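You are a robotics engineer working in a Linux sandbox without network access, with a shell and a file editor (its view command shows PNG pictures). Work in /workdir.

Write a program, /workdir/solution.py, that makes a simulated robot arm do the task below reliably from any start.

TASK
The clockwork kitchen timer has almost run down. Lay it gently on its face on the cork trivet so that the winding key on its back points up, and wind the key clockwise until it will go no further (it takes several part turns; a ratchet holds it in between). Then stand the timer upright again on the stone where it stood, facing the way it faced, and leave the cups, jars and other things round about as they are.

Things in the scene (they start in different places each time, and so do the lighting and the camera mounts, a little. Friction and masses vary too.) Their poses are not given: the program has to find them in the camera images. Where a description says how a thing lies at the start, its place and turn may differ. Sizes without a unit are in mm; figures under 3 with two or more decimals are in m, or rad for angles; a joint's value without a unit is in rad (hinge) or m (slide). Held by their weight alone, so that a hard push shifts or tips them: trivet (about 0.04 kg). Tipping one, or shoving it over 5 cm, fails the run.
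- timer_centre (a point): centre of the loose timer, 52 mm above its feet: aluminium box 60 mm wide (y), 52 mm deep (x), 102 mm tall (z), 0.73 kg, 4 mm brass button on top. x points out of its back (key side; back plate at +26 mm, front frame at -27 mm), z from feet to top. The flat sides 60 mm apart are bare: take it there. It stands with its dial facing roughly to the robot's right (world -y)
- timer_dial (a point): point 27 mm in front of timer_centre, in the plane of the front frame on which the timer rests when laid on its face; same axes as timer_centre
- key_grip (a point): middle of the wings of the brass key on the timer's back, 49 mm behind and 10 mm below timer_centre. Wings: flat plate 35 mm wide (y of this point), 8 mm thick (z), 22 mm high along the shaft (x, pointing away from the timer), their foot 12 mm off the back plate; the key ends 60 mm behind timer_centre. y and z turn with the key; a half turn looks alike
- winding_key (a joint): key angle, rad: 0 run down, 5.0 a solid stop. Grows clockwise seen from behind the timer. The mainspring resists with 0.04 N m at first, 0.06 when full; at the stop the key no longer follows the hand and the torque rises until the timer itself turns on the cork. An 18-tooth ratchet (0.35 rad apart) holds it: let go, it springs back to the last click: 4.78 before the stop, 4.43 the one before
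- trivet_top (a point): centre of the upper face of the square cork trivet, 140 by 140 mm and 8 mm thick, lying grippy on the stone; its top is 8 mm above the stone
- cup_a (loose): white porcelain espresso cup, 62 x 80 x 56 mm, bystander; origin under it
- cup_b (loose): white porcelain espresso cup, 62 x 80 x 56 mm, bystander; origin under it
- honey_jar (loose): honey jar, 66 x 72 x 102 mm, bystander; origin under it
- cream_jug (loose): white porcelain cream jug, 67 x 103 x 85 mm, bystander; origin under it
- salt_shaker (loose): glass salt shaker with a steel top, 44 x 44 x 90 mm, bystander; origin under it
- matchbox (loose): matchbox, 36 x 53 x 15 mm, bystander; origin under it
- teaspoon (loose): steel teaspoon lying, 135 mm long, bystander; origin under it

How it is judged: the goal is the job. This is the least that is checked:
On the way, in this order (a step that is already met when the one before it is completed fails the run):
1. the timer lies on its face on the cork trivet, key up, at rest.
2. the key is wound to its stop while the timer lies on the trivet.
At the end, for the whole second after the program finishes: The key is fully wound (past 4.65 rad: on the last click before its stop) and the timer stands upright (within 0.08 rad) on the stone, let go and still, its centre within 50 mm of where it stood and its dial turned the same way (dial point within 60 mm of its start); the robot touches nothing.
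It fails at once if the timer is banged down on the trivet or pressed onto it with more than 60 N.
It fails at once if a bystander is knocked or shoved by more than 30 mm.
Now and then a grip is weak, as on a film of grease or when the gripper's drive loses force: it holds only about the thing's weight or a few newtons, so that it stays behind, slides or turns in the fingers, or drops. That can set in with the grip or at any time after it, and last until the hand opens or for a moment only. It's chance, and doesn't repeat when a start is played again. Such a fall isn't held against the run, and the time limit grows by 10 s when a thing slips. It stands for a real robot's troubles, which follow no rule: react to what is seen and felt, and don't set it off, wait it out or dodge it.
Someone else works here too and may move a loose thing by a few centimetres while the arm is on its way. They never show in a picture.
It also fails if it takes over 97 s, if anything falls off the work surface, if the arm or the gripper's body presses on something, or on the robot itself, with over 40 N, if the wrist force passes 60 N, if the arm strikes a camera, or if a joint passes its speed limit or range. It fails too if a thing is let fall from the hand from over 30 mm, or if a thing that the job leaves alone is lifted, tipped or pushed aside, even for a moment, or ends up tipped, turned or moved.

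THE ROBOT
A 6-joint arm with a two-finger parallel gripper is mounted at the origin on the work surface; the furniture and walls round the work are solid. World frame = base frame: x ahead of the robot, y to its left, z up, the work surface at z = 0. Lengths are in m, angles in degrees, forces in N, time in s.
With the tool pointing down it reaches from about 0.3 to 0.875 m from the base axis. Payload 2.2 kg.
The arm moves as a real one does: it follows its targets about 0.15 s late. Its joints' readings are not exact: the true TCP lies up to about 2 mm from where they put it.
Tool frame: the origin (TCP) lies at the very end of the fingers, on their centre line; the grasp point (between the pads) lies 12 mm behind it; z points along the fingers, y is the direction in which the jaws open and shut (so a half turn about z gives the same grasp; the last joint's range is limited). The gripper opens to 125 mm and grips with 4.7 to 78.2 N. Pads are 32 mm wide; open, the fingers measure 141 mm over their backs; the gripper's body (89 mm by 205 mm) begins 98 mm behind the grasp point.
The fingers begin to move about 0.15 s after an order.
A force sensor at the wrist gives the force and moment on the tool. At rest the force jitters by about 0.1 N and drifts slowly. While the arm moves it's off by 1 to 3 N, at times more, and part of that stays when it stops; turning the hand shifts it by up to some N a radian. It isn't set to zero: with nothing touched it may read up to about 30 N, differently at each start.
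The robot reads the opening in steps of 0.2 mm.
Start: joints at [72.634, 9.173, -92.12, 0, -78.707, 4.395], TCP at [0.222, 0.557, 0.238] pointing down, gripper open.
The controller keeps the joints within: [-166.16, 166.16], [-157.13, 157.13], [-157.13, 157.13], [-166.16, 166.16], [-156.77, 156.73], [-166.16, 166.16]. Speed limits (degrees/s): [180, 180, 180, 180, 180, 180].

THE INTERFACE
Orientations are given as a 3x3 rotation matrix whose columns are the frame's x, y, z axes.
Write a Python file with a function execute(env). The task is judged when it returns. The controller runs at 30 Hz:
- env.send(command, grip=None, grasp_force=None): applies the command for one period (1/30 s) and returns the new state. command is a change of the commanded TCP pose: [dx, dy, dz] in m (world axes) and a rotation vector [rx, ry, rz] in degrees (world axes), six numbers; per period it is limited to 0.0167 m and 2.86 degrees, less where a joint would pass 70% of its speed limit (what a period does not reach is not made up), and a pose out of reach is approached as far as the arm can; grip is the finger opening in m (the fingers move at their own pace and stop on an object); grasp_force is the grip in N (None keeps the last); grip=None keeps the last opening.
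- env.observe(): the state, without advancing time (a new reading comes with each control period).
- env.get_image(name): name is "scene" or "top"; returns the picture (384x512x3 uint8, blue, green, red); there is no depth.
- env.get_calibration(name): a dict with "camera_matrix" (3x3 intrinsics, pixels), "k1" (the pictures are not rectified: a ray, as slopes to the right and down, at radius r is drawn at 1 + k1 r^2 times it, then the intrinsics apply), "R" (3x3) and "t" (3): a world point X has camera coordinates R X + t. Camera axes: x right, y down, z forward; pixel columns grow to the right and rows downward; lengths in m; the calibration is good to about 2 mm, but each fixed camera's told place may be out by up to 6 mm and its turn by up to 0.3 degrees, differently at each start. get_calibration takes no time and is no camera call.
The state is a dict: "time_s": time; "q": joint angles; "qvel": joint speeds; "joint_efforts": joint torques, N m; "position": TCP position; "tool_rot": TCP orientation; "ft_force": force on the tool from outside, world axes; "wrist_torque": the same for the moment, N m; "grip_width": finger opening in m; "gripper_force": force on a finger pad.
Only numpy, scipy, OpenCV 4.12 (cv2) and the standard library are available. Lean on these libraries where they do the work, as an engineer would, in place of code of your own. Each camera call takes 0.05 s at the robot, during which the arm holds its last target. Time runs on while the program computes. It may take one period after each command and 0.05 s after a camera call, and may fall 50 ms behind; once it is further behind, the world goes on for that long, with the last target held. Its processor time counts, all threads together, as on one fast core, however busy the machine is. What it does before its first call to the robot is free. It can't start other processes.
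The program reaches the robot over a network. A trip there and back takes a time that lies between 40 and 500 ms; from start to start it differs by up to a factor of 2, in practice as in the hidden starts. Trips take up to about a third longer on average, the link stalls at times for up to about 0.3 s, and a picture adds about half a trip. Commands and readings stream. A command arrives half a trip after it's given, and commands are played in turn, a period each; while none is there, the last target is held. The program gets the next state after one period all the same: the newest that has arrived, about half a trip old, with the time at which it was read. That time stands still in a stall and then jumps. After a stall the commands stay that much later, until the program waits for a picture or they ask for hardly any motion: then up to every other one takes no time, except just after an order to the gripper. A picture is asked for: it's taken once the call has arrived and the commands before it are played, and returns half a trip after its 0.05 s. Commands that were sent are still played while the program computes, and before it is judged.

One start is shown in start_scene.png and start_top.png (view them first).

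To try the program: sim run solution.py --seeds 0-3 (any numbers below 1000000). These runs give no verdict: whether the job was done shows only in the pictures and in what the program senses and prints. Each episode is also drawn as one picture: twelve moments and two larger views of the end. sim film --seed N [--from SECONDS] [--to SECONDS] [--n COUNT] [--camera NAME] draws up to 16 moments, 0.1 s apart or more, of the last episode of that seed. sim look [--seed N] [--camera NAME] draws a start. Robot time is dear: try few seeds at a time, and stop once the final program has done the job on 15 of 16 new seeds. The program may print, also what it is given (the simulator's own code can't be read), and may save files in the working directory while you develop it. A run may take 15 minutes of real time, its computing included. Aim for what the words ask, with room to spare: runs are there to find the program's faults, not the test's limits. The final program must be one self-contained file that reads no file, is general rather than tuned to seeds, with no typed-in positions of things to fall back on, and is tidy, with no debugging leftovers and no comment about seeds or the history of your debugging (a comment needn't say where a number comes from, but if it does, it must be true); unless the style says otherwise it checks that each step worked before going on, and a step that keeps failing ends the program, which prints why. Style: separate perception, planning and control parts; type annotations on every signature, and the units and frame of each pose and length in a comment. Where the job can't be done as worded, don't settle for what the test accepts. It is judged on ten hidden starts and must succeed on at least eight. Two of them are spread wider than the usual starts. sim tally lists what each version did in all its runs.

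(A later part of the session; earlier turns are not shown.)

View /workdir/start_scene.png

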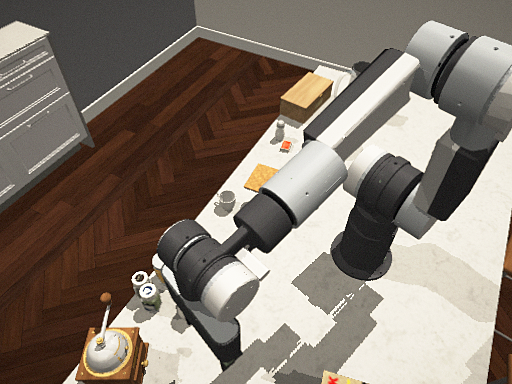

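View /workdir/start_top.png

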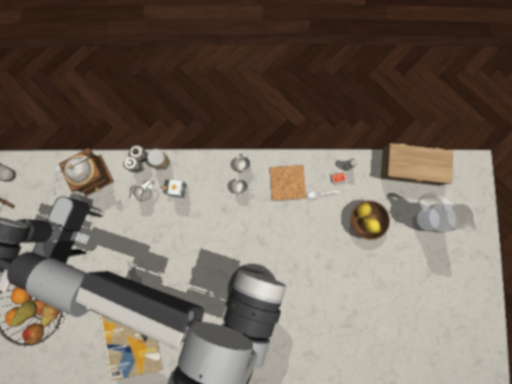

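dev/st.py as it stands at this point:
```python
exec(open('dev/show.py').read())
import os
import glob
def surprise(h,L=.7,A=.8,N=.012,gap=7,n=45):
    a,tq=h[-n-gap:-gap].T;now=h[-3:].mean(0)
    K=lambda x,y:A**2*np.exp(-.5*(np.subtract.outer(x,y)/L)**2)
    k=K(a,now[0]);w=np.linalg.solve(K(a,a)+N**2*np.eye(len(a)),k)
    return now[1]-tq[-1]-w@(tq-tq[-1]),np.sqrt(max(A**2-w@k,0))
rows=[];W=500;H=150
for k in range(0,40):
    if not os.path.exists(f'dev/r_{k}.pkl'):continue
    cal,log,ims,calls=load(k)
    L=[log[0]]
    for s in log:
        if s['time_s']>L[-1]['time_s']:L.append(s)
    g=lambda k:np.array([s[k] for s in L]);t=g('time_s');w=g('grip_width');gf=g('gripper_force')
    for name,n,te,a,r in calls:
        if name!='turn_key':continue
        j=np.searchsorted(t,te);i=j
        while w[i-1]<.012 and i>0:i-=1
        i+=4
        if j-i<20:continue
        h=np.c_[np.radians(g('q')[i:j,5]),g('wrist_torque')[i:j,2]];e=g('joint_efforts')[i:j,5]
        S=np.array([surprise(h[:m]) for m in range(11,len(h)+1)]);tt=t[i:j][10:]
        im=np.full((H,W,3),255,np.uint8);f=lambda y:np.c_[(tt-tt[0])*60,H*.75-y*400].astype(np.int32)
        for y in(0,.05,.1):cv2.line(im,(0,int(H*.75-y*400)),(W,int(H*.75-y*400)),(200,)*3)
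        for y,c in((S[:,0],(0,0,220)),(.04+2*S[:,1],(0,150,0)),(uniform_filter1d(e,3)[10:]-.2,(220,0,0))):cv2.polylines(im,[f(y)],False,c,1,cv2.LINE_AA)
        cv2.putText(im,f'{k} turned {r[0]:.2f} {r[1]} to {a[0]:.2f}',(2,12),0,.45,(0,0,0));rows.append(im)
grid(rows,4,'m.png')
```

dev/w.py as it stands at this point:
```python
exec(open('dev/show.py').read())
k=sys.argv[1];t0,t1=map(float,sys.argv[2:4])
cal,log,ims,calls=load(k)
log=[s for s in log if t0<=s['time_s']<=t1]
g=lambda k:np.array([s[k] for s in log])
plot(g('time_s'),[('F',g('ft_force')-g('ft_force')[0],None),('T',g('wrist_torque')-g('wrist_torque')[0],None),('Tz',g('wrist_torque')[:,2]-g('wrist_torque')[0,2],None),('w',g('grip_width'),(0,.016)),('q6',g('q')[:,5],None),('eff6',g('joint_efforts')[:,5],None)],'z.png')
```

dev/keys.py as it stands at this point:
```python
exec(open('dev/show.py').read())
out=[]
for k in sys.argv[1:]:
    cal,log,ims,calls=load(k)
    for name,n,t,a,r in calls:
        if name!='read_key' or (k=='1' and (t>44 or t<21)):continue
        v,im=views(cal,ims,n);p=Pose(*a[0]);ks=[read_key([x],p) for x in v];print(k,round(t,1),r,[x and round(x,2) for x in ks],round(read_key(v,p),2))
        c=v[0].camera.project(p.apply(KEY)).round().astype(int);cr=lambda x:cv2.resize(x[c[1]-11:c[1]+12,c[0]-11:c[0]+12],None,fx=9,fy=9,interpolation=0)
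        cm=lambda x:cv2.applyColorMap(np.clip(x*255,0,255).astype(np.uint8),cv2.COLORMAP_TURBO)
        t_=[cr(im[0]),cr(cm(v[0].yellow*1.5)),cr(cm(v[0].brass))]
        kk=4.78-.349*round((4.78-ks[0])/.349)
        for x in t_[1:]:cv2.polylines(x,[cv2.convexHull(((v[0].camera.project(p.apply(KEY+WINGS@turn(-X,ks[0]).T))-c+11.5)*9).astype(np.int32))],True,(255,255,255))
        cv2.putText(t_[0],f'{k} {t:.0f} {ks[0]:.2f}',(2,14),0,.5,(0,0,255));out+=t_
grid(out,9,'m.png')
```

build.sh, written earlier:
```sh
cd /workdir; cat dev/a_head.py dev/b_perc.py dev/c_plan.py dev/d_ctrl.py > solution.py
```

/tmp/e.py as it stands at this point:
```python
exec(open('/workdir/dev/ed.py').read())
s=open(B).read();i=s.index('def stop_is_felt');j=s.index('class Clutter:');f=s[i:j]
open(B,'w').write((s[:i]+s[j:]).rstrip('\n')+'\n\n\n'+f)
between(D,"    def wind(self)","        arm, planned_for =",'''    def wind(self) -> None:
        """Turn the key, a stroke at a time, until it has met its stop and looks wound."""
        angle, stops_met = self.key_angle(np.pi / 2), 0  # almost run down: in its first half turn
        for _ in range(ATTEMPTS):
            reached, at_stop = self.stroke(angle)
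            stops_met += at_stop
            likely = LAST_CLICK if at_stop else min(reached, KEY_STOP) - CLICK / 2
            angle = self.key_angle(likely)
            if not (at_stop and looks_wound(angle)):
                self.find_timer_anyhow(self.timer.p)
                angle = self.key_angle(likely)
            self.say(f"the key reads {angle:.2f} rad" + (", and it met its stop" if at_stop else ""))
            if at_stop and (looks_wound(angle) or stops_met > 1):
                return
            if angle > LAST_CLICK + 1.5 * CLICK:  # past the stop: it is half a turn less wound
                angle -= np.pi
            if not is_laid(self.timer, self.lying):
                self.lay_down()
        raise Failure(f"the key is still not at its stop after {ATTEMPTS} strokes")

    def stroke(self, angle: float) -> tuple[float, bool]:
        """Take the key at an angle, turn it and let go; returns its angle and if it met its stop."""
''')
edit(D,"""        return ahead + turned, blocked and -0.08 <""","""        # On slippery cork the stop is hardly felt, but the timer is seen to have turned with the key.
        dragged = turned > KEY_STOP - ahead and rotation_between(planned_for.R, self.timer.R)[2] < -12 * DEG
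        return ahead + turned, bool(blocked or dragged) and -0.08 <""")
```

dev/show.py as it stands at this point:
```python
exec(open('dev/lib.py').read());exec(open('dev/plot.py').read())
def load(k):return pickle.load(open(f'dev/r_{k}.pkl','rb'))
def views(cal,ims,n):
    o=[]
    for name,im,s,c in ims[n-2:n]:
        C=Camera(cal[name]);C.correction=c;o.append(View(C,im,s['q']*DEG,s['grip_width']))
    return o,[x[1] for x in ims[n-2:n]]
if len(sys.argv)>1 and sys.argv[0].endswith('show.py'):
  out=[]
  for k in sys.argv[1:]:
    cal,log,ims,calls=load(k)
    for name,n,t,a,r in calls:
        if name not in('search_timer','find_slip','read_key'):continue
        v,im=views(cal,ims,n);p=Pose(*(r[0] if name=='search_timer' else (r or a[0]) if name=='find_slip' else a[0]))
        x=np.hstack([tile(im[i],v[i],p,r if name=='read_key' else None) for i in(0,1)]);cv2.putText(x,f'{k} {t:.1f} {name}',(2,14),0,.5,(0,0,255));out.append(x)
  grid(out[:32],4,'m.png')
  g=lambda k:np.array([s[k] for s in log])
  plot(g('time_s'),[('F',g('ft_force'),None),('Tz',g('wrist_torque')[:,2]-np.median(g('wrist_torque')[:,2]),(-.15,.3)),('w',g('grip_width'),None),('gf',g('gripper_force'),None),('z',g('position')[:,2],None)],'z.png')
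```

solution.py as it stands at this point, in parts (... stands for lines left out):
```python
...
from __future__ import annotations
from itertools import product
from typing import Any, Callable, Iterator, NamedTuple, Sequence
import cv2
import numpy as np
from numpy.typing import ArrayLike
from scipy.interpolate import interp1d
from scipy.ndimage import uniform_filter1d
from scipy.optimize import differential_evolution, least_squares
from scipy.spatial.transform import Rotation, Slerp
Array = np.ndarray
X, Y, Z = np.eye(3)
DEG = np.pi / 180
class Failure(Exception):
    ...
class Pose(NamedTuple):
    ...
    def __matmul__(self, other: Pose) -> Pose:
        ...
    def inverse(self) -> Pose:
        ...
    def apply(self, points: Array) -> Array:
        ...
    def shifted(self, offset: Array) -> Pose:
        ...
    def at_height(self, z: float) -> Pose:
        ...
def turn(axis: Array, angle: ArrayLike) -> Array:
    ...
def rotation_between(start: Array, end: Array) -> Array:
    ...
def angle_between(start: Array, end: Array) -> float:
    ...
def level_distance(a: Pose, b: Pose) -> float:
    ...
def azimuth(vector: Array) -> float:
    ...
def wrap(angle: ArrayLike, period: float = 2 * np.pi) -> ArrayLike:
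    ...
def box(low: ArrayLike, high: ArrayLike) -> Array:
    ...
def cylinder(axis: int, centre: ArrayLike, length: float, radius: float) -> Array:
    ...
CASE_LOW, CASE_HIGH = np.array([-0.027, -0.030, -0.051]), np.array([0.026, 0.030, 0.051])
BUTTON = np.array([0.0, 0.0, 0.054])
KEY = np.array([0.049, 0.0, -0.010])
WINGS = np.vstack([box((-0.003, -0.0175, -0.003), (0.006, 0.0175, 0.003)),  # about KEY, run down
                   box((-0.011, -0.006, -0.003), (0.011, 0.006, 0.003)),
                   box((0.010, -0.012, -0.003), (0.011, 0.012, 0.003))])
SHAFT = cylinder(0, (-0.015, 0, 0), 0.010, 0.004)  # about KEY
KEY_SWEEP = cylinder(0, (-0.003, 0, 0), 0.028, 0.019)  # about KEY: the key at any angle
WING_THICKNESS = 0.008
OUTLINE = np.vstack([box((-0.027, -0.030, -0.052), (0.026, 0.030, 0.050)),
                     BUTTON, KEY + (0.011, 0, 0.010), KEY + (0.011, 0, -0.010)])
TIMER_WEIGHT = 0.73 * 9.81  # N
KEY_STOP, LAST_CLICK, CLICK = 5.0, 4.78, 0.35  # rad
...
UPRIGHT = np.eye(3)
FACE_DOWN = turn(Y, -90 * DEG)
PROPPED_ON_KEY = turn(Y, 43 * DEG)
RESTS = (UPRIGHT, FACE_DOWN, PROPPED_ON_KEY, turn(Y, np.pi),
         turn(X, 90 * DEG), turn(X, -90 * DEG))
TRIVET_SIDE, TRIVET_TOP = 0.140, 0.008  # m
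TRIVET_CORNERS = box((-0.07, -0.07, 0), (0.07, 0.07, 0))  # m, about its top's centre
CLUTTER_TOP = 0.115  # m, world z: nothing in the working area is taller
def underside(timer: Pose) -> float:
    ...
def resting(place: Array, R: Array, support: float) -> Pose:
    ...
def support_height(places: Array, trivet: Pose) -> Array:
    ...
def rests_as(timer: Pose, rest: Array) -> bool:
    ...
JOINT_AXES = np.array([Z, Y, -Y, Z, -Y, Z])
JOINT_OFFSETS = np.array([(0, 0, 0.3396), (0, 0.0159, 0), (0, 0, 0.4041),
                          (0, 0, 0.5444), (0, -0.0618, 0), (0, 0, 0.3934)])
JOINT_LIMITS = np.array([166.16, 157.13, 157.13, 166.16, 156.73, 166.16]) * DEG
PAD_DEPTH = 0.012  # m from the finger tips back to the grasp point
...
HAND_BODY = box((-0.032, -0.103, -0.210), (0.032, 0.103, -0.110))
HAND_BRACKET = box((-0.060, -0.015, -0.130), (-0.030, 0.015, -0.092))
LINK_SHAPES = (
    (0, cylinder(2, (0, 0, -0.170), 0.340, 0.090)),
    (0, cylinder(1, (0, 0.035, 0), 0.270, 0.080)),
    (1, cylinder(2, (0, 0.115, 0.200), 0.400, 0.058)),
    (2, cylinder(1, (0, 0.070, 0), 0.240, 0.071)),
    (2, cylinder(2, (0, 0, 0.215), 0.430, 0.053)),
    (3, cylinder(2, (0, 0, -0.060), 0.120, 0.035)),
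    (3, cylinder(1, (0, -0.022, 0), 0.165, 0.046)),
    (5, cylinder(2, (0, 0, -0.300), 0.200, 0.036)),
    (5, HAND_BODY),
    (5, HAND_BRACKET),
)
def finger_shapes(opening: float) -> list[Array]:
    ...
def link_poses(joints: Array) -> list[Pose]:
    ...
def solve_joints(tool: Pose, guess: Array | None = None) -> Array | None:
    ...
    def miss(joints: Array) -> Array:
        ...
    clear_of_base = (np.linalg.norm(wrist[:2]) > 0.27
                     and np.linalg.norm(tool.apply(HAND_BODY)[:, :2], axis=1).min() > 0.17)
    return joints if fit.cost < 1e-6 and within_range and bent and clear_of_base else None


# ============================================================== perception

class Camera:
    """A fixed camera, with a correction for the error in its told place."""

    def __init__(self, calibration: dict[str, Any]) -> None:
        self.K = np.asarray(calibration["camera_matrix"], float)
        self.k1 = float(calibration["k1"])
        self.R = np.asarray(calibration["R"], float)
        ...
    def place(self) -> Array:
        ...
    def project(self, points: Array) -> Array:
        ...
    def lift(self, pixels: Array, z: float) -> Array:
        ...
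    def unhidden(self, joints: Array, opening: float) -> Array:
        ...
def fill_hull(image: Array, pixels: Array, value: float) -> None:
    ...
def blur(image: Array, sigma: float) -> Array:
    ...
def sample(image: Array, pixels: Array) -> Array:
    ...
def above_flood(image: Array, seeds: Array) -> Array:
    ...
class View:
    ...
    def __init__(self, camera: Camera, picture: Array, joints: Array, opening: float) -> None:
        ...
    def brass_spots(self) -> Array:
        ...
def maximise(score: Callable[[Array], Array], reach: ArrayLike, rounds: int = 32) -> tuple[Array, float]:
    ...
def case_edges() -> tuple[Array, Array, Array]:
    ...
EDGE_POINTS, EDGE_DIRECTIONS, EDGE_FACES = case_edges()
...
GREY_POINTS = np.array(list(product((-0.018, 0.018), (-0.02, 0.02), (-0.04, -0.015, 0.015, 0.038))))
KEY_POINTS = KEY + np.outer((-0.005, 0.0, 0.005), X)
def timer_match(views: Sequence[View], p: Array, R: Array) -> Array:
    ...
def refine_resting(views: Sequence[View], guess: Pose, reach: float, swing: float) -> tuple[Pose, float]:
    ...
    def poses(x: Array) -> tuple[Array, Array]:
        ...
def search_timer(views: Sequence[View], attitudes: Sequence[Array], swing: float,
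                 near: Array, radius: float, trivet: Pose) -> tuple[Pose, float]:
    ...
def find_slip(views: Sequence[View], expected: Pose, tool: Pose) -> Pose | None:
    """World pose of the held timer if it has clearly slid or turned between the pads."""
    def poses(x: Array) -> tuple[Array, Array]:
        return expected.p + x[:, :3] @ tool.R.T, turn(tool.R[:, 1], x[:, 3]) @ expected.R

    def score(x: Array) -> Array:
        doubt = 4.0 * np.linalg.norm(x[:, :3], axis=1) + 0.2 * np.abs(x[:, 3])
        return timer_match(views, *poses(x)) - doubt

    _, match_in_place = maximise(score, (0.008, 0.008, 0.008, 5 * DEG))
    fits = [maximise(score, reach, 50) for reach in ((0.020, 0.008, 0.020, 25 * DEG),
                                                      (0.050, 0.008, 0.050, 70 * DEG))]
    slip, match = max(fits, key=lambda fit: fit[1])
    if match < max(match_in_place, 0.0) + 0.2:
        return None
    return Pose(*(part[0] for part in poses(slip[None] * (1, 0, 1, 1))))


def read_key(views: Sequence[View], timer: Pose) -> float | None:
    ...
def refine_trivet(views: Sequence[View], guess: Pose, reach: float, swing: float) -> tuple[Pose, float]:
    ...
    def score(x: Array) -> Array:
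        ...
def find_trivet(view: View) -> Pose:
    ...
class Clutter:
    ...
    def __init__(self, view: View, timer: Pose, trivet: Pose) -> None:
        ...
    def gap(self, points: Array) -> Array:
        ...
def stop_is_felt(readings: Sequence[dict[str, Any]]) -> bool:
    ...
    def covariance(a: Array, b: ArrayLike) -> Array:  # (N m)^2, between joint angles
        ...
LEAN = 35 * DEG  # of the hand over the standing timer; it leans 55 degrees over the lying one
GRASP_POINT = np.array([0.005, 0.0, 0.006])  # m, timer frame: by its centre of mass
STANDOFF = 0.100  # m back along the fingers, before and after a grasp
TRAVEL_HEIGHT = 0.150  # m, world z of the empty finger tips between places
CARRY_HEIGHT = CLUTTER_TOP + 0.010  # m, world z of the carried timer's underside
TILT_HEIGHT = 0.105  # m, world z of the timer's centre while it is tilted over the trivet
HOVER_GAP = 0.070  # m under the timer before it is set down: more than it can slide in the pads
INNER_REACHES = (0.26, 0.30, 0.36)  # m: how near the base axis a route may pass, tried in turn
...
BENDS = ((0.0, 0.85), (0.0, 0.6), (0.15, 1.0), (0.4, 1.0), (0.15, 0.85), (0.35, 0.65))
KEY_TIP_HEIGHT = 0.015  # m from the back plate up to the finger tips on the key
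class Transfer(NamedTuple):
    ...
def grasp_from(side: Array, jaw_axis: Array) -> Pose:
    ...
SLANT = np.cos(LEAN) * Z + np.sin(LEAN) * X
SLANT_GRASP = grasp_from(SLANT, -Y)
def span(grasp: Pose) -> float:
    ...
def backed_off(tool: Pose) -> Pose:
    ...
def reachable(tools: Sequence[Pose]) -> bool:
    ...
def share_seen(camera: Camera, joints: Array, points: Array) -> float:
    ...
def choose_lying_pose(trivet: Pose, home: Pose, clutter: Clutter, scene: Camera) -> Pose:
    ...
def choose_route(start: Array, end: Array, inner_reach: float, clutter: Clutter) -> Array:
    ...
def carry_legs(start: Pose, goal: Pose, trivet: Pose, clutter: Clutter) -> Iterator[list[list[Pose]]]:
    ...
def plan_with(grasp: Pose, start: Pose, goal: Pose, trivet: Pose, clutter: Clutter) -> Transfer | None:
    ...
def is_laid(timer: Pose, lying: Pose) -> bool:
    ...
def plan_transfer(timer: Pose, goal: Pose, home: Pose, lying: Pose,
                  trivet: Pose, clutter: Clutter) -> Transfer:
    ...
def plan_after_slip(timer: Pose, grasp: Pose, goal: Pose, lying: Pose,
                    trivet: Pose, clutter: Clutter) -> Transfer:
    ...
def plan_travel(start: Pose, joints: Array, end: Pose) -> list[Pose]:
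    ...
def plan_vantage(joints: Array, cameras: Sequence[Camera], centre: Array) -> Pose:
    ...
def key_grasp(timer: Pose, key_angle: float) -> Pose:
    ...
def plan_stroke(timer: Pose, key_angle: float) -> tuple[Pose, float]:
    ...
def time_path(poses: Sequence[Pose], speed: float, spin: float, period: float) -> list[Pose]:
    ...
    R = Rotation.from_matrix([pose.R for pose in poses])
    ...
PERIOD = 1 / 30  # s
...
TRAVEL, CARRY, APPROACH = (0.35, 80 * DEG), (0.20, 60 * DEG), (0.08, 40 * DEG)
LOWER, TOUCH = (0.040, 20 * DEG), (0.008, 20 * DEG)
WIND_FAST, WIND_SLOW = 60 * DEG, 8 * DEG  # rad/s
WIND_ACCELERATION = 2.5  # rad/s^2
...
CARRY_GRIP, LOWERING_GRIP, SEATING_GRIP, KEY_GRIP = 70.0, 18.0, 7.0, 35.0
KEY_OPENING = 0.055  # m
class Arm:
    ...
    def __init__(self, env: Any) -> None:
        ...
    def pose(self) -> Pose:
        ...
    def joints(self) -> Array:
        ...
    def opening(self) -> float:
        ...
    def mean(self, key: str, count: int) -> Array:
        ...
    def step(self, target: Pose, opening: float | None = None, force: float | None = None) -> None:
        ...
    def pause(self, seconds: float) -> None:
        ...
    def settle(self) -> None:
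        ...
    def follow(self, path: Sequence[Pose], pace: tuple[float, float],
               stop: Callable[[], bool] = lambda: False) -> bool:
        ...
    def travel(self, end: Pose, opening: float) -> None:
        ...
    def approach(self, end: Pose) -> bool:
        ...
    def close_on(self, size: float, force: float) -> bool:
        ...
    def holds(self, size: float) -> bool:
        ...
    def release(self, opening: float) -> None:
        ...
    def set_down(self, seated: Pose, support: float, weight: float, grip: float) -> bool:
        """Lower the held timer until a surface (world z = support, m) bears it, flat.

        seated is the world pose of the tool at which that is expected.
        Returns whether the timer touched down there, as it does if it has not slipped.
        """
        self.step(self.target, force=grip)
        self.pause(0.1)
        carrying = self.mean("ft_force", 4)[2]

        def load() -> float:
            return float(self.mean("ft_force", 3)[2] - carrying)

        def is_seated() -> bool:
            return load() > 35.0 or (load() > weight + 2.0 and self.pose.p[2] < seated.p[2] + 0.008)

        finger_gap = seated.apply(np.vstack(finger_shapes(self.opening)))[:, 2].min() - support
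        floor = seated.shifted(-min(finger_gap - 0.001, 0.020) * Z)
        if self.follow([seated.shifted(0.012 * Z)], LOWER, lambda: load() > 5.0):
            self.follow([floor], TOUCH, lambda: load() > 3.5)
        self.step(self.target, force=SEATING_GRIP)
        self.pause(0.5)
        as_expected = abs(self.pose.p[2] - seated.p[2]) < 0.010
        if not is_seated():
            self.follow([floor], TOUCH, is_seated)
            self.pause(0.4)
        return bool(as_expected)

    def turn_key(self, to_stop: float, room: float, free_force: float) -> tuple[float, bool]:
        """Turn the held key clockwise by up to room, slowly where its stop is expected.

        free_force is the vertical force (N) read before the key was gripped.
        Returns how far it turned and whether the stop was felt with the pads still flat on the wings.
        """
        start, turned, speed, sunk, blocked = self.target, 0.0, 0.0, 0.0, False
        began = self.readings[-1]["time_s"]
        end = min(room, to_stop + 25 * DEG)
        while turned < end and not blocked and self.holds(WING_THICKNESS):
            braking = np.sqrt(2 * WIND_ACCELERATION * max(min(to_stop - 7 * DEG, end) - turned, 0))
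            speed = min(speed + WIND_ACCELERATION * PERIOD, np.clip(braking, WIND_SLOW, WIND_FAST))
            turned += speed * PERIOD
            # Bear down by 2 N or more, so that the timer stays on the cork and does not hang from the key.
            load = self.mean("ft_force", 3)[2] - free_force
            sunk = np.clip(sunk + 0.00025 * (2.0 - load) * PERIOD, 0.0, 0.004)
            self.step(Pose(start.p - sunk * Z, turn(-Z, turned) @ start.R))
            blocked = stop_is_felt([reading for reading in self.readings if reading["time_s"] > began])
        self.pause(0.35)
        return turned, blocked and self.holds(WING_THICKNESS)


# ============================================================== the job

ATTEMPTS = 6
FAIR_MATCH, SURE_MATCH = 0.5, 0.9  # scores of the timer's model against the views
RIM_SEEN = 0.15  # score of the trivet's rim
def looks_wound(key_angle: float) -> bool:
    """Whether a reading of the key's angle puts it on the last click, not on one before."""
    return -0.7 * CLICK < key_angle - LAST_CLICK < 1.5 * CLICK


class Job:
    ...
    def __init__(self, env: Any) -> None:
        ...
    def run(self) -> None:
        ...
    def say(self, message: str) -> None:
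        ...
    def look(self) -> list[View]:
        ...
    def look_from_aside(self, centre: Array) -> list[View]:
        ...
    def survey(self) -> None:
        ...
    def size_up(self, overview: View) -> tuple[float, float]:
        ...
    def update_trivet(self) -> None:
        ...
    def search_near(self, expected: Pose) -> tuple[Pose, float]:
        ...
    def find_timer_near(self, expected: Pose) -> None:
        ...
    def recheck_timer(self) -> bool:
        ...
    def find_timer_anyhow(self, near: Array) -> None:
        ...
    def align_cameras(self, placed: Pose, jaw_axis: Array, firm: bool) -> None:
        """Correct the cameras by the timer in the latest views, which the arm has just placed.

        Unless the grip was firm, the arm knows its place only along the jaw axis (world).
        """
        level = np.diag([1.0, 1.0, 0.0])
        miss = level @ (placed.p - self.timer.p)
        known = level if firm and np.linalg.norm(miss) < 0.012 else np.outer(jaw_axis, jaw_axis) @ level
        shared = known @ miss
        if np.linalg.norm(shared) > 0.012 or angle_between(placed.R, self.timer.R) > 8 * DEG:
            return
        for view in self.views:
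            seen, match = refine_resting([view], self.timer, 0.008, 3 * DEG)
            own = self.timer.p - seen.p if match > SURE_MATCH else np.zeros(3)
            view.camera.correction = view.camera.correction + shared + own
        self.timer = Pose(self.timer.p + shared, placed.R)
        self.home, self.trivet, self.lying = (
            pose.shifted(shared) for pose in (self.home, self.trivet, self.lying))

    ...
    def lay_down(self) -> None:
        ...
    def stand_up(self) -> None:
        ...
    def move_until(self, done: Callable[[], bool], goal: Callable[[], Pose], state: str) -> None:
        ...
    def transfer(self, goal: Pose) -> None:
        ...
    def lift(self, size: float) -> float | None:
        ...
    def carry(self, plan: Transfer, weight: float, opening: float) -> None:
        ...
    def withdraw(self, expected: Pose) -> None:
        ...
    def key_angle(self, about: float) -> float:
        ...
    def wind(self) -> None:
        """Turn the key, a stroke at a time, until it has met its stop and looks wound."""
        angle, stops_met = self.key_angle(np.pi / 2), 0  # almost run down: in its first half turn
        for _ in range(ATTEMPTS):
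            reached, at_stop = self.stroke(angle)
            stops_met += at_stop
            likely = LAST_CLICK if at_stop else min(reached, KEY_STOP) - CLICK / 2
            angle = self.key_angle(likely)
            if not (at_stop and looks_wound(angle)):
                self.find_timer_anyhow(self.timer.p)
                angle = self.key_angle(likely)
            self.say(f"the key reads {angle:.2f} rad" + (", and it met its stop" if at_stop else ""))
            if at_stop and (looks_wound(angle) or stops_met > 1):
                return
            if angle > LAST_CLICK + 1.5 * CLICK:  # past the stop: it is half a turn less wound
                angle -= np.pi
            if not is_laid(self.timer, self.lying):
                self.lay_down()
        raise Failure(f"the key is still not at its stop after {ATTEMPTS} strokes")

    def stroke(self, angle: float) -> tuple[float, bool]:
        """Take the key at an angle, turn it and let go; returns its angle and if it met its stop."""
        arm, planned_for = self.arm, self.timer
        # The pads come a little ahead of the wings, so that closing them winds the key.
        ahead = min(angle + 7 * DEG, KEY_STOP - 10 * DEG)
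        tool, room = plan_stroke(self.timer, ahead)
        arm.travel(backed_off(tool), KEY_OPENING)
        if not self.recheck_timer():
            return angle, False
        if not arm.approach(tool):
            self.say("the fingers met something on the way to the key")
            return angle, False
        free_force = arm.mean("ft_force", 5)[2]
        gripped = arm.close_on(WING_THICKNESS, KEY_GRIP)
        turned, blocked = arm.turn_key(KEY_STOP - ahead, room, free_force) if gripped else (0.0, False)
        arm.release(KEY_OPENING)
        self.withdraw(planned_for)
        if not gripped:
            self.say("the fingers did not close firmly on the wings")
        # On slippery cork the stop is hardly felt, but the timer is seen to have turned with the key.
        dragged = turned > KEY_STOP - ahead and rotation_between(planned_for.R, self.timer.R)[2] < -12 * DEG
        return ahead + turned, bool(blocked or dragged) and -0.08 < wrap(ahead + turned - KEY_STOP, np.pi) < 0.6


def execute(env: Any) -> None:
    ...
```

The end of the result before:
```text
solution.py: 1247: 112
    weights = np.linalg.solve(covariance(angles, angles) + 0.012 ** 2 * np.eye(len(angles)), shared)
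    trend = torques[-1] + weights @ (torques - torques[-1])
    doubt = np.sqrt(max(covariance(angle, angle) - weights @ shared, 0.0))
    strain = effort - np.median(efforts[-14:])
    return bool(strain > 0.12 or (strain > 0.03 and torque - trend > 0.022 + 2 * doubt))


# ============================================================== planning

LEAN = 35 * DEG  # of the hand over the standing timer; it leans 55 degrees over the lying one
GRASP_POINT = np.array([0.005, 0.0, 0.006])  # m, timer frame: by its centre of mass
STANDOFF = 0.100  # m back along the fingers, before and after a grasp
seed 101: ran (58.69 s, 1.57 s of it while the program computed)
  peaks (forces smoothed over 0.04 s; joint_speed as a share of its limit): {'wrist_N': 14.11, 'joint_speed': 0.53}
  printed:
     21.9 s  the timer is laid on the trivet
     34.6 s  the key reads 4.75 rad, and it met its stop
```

```bash
cd /workdir && sim tally | tail -2; ls -t pics | head -5; cat > /tmp/e.py <<'EOF'
exec(open('/workdir/dev/ed.py').read())
edit(D,"""        dragged = turned > KEY_STOP - ahead and rotation_between(planned_for.R, self.timer.R)[2] < -12 * DEG
        return ahead + turned, bool(blocked or dragged) and -0.08 < wrap(ahead + turned - KEY_STOP, np.pi) < 0.6
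""","""        reached = ahead + turned
        dragged = reached > KEY_STOP and rotation_between(planned_for.R, self.timer.R)[2] < -12 * DEG
        return reached, bool((blocked or dragged) and -0.08 < wrap(reached - KEY_STOP, np.pi) < 0.6)
""")
EOF
python3 /tmp/e.py; sh dev/build.sh; awk 'length>110{print FILENAME": "FNR": "length}' solution.py; sim run solution.py --seeds 110-113 | tee -a dev/final.log; sim tally | tail -1
```

```text
version 19, dev/run.py: 1 runs, on seeds 101; peak wrist force 12 N, highest fall 0 mm, largest shift of a thing to be left alone 3 mm
version 20, solution.py as it stands: 4 runs, on seeds 101,104-106; peak wrist force 14 N, highest fall 0 mm, largest shift of a thing to be left alone 3 mm
film_49_101.png
film_48_103.png
film_48_102.png
film_48_101.png
film_48_100.png
seed 110: ran (71.78 s, 1.85 s of it while the program computed)
  peaks (forces smoothed over 0.04 s; joint_speed as a share of its limit): {'wrist_N': 11.18, 'joint_speed': 0.49}
  printed:
     22.0 s  the timer is laid on the trivet
     37.0 s  the key reads 4.40 rad, and it met its stop
     49.0 s  the key reads 4.75 rad, and it met its stop
     70.3 s  the timer is standing in its place
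seed 111: ran (58.54 s, 1.42 s of it while the program computed)
  peaks (forces smoothed over 0.04 s; joint_speed as a share of its limit): {'wrist_N': 10.56, 'joint_speed': 0.58}
  printed:
     22.4 s  the timer is laid on the trivet
     34.8 s  the key reads 4.82 rad, and it met its stop
     57.1 s  the timer is standing in its place
seed 112: ran (59.81 s, 1.16 s of it while the program computed)
  peaks (forces smoothed over 0.04 s; joint_speed as a share of its limit): {'wrist_N': 11.61, 'joint_speed': 0.52}
  printed:
     21.9 s  the timer is laid on the trivet
     35.4 s  the key reads 4.68 rad, and it met its stop
     58.4 s  the timer is standing in its place
seed 113: ran (60.76 s, 1.14 s of it while the program computed)
  peaks (forces smoothed over 0.04 s; joint_speed as a share of its limit): {'wrist_N': 12.98, 'joint_speed': 0.53}
  printed:
     22.6 s  the timer is laid on the trivet
     36.0 s  the key reads 4.82 rad, and it met its stop
     59.3 s  the timer is standing in its place
seed 110 drawn, picture: /workdir/pics/film_57_110.png
seed 111 drawn, picture: /workdir/pics/film_57_111.png
seed 112 drawn, picture: /workdir/pics/film_57_112.png
seed 113 drawn, picture: /workdir/pics/film_57_113.png
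4 run
version 21, solution.py as it stands: 4 runs, on seeds 110-113; peak wrist force 13 N, highest fall 0 mm, largest shift of a thing to be left alone 6 mm
```

```bash
cd /workdir && sim run dev/run.py --seeds 110; python3 dev/st.py; python3 dev/w.py 18 25 50; cp z.png z1.png; python3 dev/keys.py 18
```

View /workdir/z1.png

View /workdir/m.png

```text
seed 110: ran (62.36 s, 1.42 s of it while the program computed)
  peaks (forces smoothed over 0.04 s; joint_speed as a share of its limit): {'wrist_N': 11.43, 'joint_speed': 0.5}
  printed:
         0.3 search_timer [424 188  52] up[0. 0. 1.] y-158 1.88
         3.6 search_timer [427 189  52] up[0. 0. 1.] y-155 1.05
         7.9 lift 6.40
        12.6 find_slip None
        16.1 find_slip None
        22.3 search_timer [ 454 -196   35] up[1. 0. 0.] y-174 1.51
       align [6.3 1.8 0. ] seat z 0.7 True
     22.3 s  the timer is laid on the trivet
        22.3 read_key 1.61
        24.6 search_timer [ 461 -195   35] up[1. 0. 0.] y-174 1.51
        33.2 turn_key 3.38 True to_stop 3.27
        35.5 search_timer [ 460 -192   35] up[1. 0. 0.] y-174 1.48
        35.5 read_key 1.61
     35.5 s  the key reads 4.75 rad, and it met its stop
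        39.7 search_timer [ 460 -193   35] up[1. 0. 0.] y-175 1.58
        43.9 lift 5.81
        47.0 find_slip None
        51.8 find_slip None
        58.2 search_timer [433 192  52] up[0. 0. 1.] y-155 1.00
       align [ 0.4 -1.2  0. ] seat z -1.5 True
     58.2 s  the timer is standing in its place
       END 58.2
    rec 18
seed 110 drawn, picture: /workdir/pics/film_58_110.png
1 run
18 22.3 1.6057029118347832 [1.61, None] 1.61
18 35.5 1.6057029118347832 [1.61, None] 1.61
```

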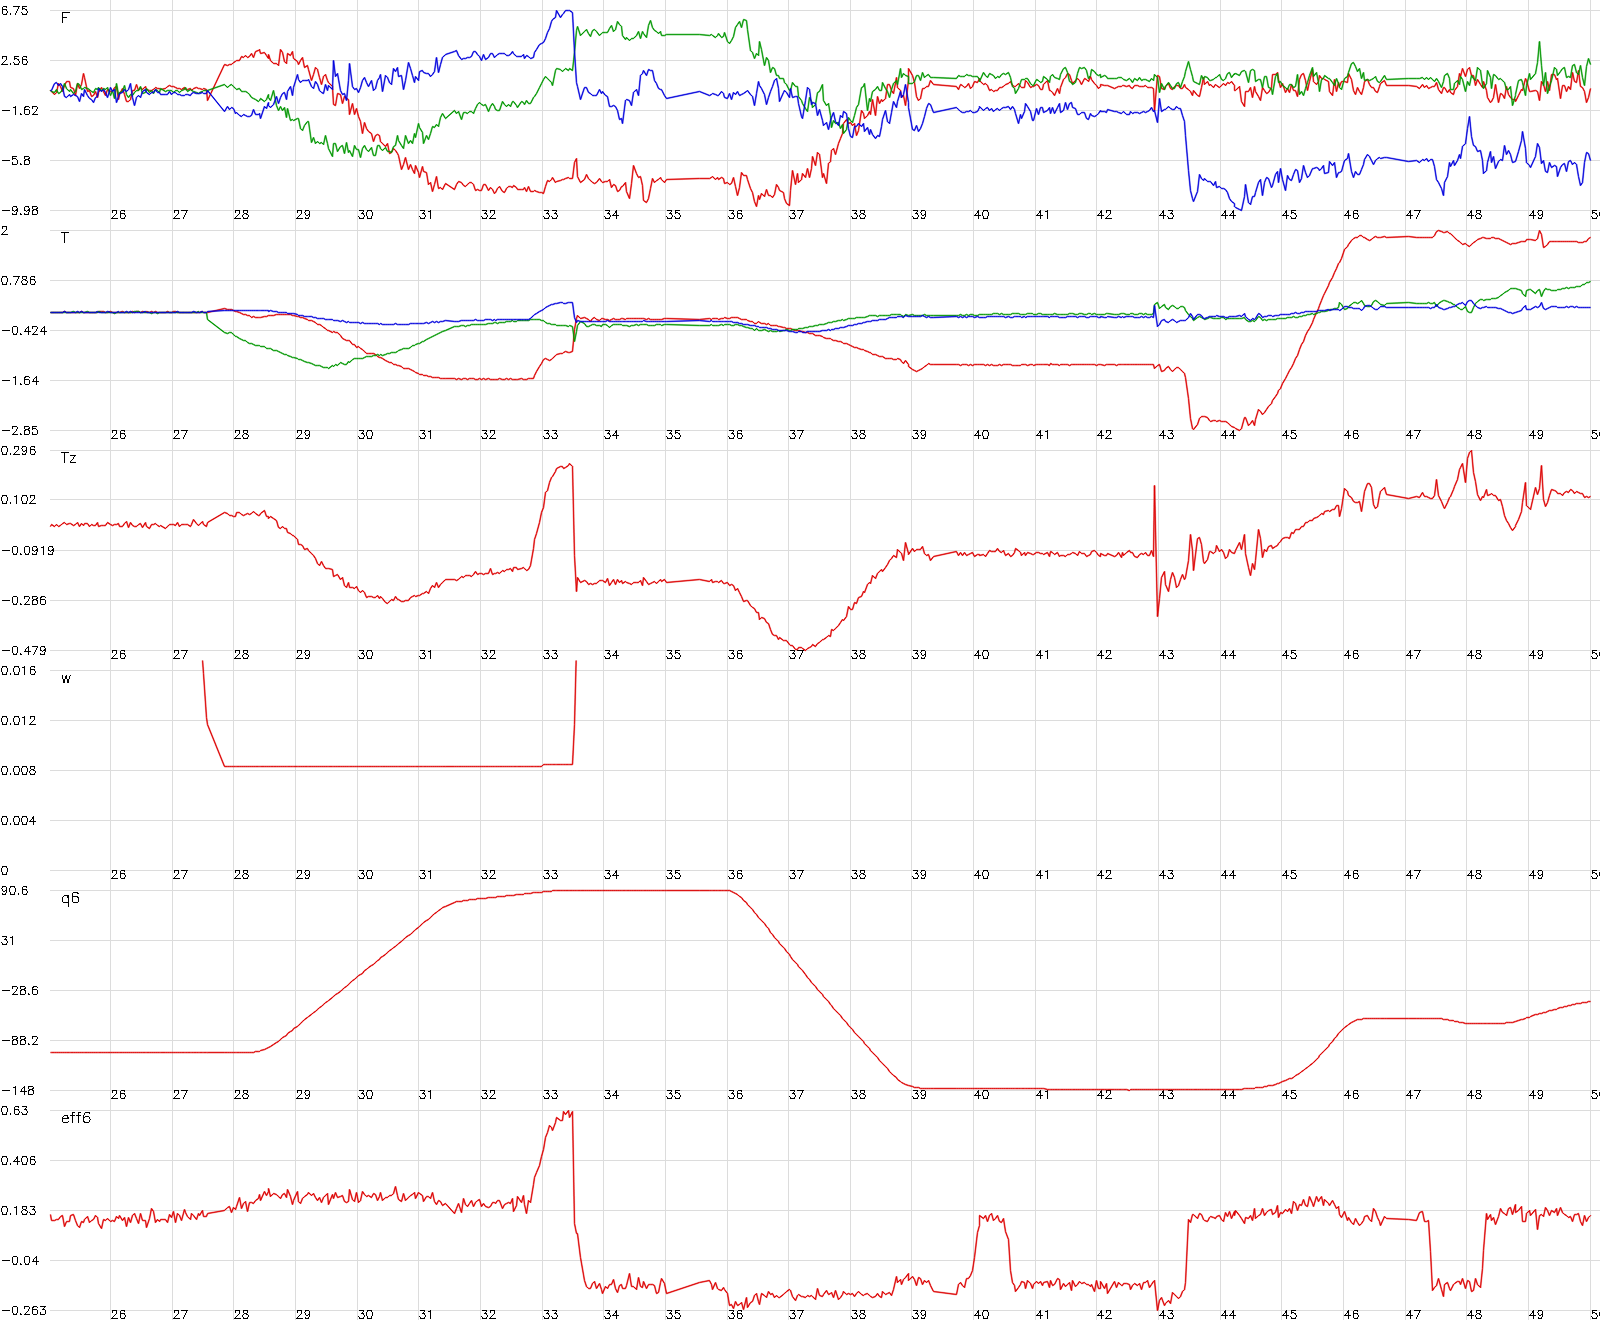

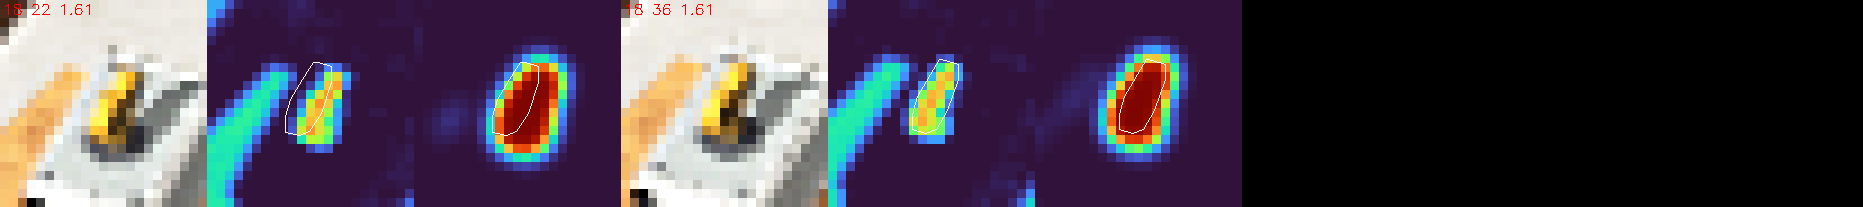

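```bash
cd /workdir && cat > /tmp/e.py <<'EOF'
exec(open('/workdir/dev/ed.py').read())
edit(D,"""        self.pause(0.35)
        return turned, blocked and self.holds(WING_THICKNESS)
""","""        self.pause(0.35)
        held = self.holds(WING_THICKNESS)
        if blocked:  # ease it back towards the ratchet, so that it is not let go under load
            self.follow([Pose(self.target.p, turn(Z, 12 * DEG) @ self.target.R)], TOUCH)
        return turned, blocked and held
""","-0.7 * CLICK <","-0.45 * CLICK <",
"""            self.say(f"the key reads {angle:.2f} rad" + (", and it met its stop" if at_stop else ""))
""","""            self.say(f"the key was turned to {reached:.2f} rad, {'met' if at_stop else 'did not meet'} "
                     f"its stop and is seen at {angle:.2f} rad")
""")
EOF
python3 /tmp/e.py; sh dev/build.sh; awk 'length>110{print FILENAME": "FNR": "length}' solution.py; rm dev/final.log; sim run solution.py --seeds 120-123 > dev/o.txt; cat dev/o.txt | tee -a dev/final.log; sim tally | tail -1
```

```text
seed 120: ran (65.21 s, 1.74 s of it while the program computed)
  peaks (forces smoothed over 0.04 s; joint_speed as a share of its limit): {'wrist_N': 30.26, 'joint_speed': 0.54}
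  printed:
     16.4 s  the timer has shifted in the hand
     25.3 s  the timer is laid on the trivet
     39.8 s  the key was turned to 5.16 rad, met its stop and is seen at 4.68 rad
     51.3 s  the timer has shifted in the hand
     63.8 s  the timer is standing in its place
seed 121: ran (60.77 s, 1.27 s of it while the program computed)
  peaks (forces smoothed over 0.04 s; joint_speed as a share of its limit): {'wrist_N': 11.35, 'joint_speed': 0.53}; upsets: ['trivet was moved 15 mm at 10.7 s']
  printed:
     15.7 s  the trivet has moved
     23.4 s  the timer is laid on the trivet
     36.7 s  the key was turned to 5.08 rad, met its stop and is seen at 4.68 rad
     59.3 s  the timer is standing in its place
seed 122: ran (64.15 s, 2.12 s of it while the program computed)
  peaks (forces smoothed over 0.04 s; joint_speed as a share of its limit): {'wrist_N': 10.78, 'joint_speed': 0.46}; upsets: ['trivet was moved 25 mm at 11.4 s']
  printed:
     16.0 s  the trivet has moved
     23.7 s  the timer is laid on the trivet
     39.2 s  the key was turned to 5.08 rad, met its stop and is seen at 4.75 rad
     62.7 s  the timer is standing in its place
seed 123: ran (60.12 s, 1.44 s of it while the program computed)
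  peaks (forces smoothed over 0.04 s; joint_speed as a share of its limit): {'wrist_N': 9.97, 'joint_speed': 0.53}; upsets: ['trivet was moved 18 mm at 9.8 s']
  printed:
     15.7 s  the trivet has moved
     22.4 s  the timer is laid on the trivet
     35.8 s  the key was turned to 5.06 rad, met its stop and is seen at 4.68 rad
     58.7 s  the timer is standing in its place
seed 120 drawn, picture: /workdir/pics/film_62_120.png
seed 121 drawn, picture: /workdir/pics/film_62_121.png
seed 122 drawn, picture: /workdir/pics/film_62_122.png
seed 123 drawn, picture: /workdir/pics/film_62_123.png
4 run
version 23, solution.py as it stands: 4 runs, on seeds 120-123; peak wrist force 30 N, highest fall 0 mm, largest shift of a thing to be left alone 4 mm
```

```bash
cd /workdir && sim film --seed 120 --from 12 --to 27 --n 8; sim run dev/run.py --seeds 120; python3 dev/show.py 19
```

View /workdir/m.png

View /workdir/z.png

```text
picture: /workdir/pics/part_4_120.png
seed 120: ran (65.49 s, 1.48 s of it while the program computed)
  peaks (forces smoothed over 0.04 s; joint_speed as a share of its limit): {'wrist_N': 28.88, 'joint_speed': 0.54}
  printed:
         0.4 search_timer [428  82  52] up[0. 0. 1.] y178 3.07
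         4.0 search_timer [429  80  52] up[0. 0. 1.] y179 1.85
         8.3 lift 6.34
        12.9 find_slip None
        16.4 find_slip [ 460 -196  111] up[ 1.   -0.    0.04] y167
     16.4 s  the timer has shifted in the hand
        17.8 find_slip None
        25.1 search_timer [ 465 -181   35] up[1. 0. 0.] y168 3.37
       align [-2.2 -3.8  0. ] seat z -9.7 False
     25.1 s  the timer is laid on the trivet
        25.1 read_key 1.95
        28.0 search_timer [ 464 -181   35] up[1. 0. 0.] y169 1.43
        37.3 turn_key 3.09 True to_stop 2.92
        39.7 search_timer [ 458 -190   35] up[1. 0. 0.] y163 1.38
        39.7 read_key 1.54
     39.7 s  the key was turned to 5.17 rad, met its stop and is seen at 4.68 rad
        44.0 search_timer [ 458 -188   35] up[1. 0. 0.] y162 3.38
        48.1 lift 5.96
        51.3 find_slip None
        55.0 find_slip None
        60.9 search_timer [424  73  52] up[0. 0. 1.] y-179 1.71
       align [3.2 6.4 0. ] seat z 3.4 True
     60.9 s  the timer is standing in its place
       END 60.9
    rec 19
seed 120 drawn, picture: /workdir/pics/film_63_120.png
1 run
```

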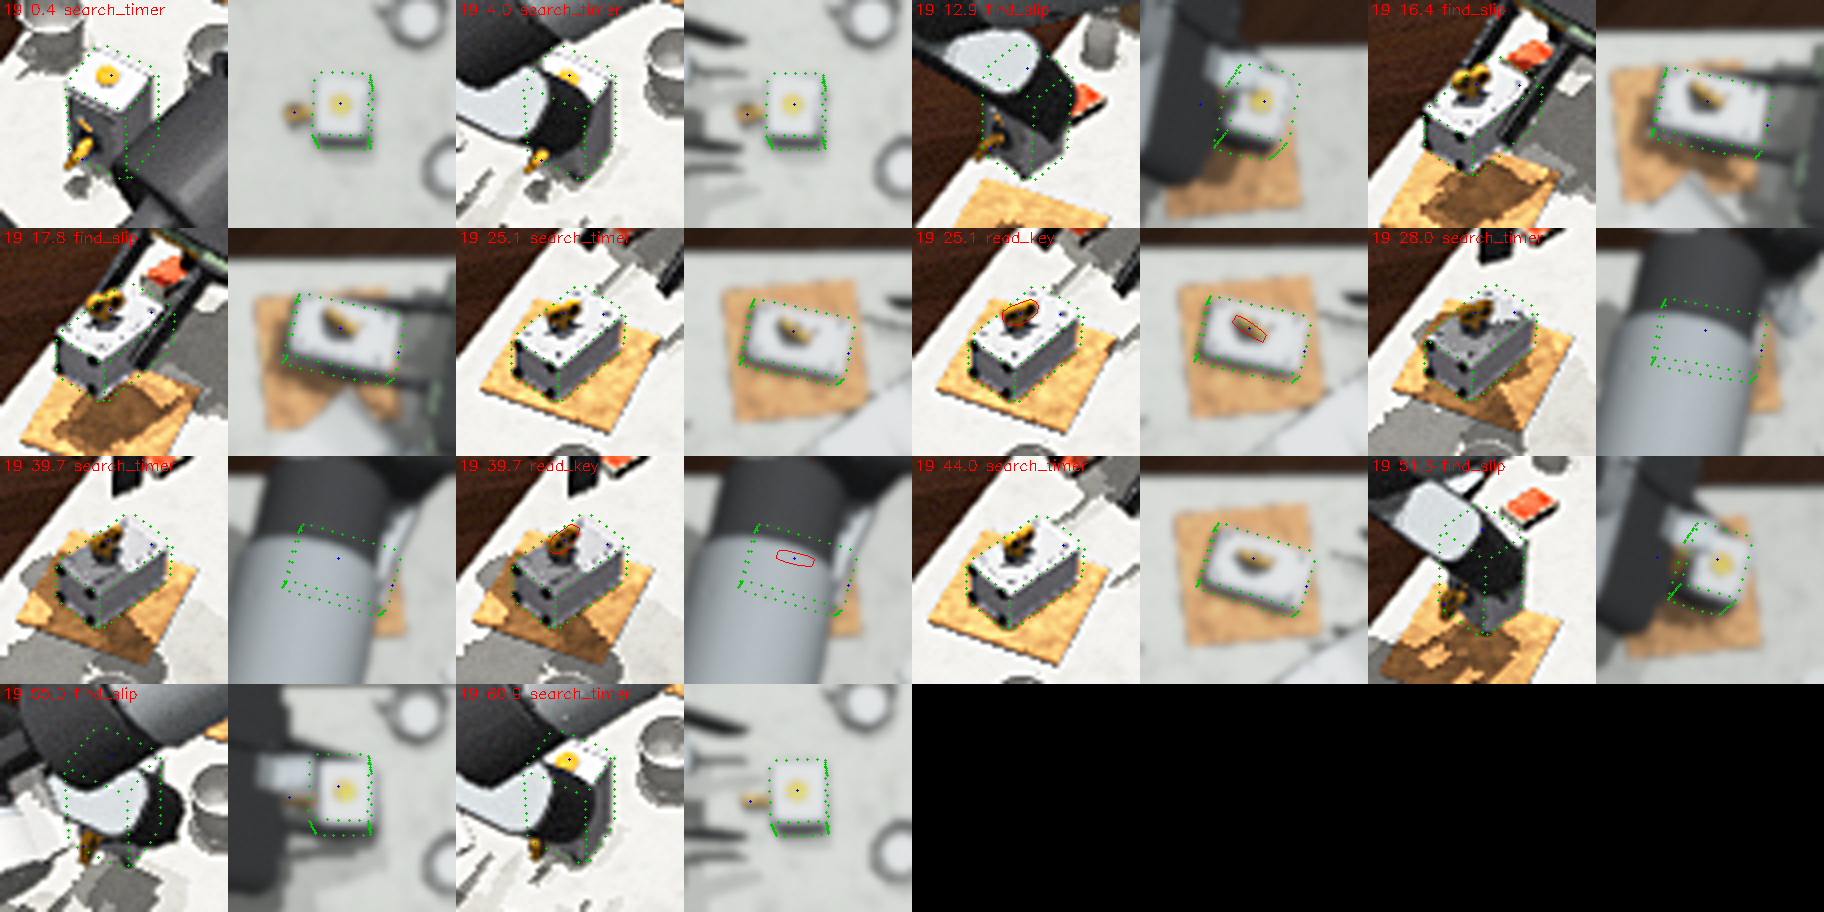

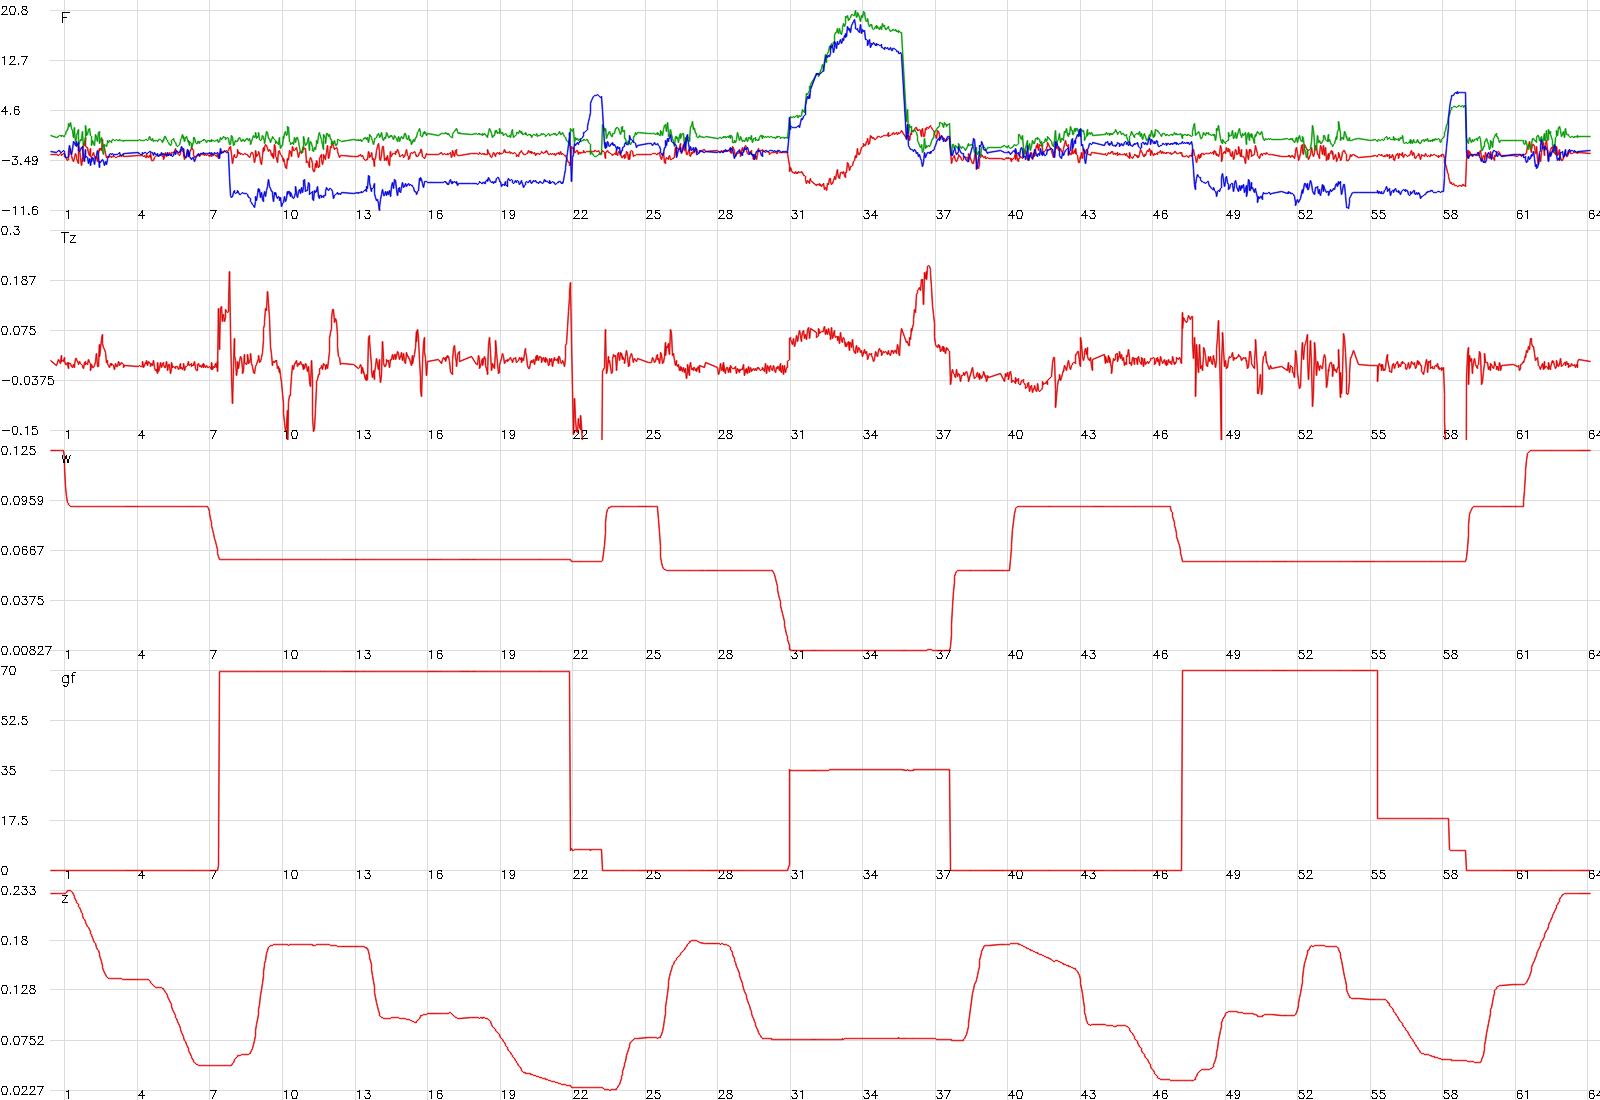

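```bash
cd /workdir && cat > /tmp/e.py <<'EOF'
exec(open('/workdir/dev/ed.py').read())
edit(B,"""    _, match_in_place = maximise(score, (0.008, 0.008, 0.008, 5 * DEG))
    fits = [maximise(score, reach, 50) for reach in ((0.020, 0.008, 0.020, 25 * DEG),
                                                      (0.050, 0.008, 0.050, 70 * DEG))]
""","""    _, match_in_place = maximise(score, (CAMERA_ERROR, 0.010, CAMERA_ERROR, 5 * DEG), 50)
    fits = [maximise(score, reach, 50) for reach in ((0.025, 0.010, 0.025, 25 * DEG),
                                                      (0.050, 0.010, 0.050, 70 * DEG))]
""","class Camera:","""CAMERA_ERROR = 0.015  # m by which the cameras may misplace a thing until the arm has corrected them


class Camera:""")
edit(D,"as_expected = abs(self.pose.p[2] - seated.p[2]) < 0.010","as_expected = self.pose.p[2] - seated.p[2] < 0.012",
"np.linalg.norm(miss) < 0.012 else np.outer(jaw_axis, jaw_axis) @ level","np.linalg.norm(miss) < CAMERA_ERROR else np.outer(jaw_axis, jaw_axis) @ level",
"np.linalg.norm(shared) > 0.012","np.linalg.norm(shared) > CAMERA_ERROR",
"""            sunk = np.clip(""","""            if load > 15.0:  # held off its axis, the key is levering the timer: let go and take it afresh
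                break
            sunk = np.clip(""")
EOF
python3 /tmp/e.py; sh dev/build.sh; awk 'length>110{print FILENAME": "FNR": "length}' solution.py; cat > dev/sl.py <<'EOF'
exec(open('dev/show.py').read())
import os
for k in range(0,80):
    if not os.path.exists(f'dev/r_{k}.pkl'):continue
    cal,log,ims,calls=load(k);o=[]
    for name,n,t,a,r in calls:
        if name!='find_slip':continue
        v,im=views(cal,ims,n);e,tool=Pose(*a[0]),Pose(*a[1]);x=find_slip(v,e,tool)
        f=lambda x:'-' if x is None else '%.0fmm,%.0fdeg'%(1e3*np.linalg.norm(x[0]-e.p),angle_between(x[1],e.R)/DEG)
        o.append(f(r)+'>'+f(x))
    print(k,' '.join(o))
EOF
python3 dev/sl.py
```

```text
solution.py: 1088: 111
0 ->- ->- ->-
1 ->-
2 ->- ->- ->-
3 ->- ->- ->-
4 ->- ->- ->-
5 ->- ->- ->-
6 ->- ->- ->-
7 ->- ->- ->-
8 24mm,2deg>- ->- ->- ->-
9 ->7mm,21deg 35mm,25deg>35mm,25deg ->- ->- ->-
10 ->- 31mm,30deg>31mm,30deg ->- ->- ->-
11 ->- ->- ->-
12 
13 32mm,6deg>27mm,1deg ->- 14mm,7deg>- ->- ->- ->-
14 ->- ->- ->- ->-
15 ->- ->- ->- ->- ->-
16 ->- ->- ->-
17 ->- ->- ->- ->-
18 ->- ->- ->- ->-
19 ->- 13mm,3deg>- ->- ->- ->-
```

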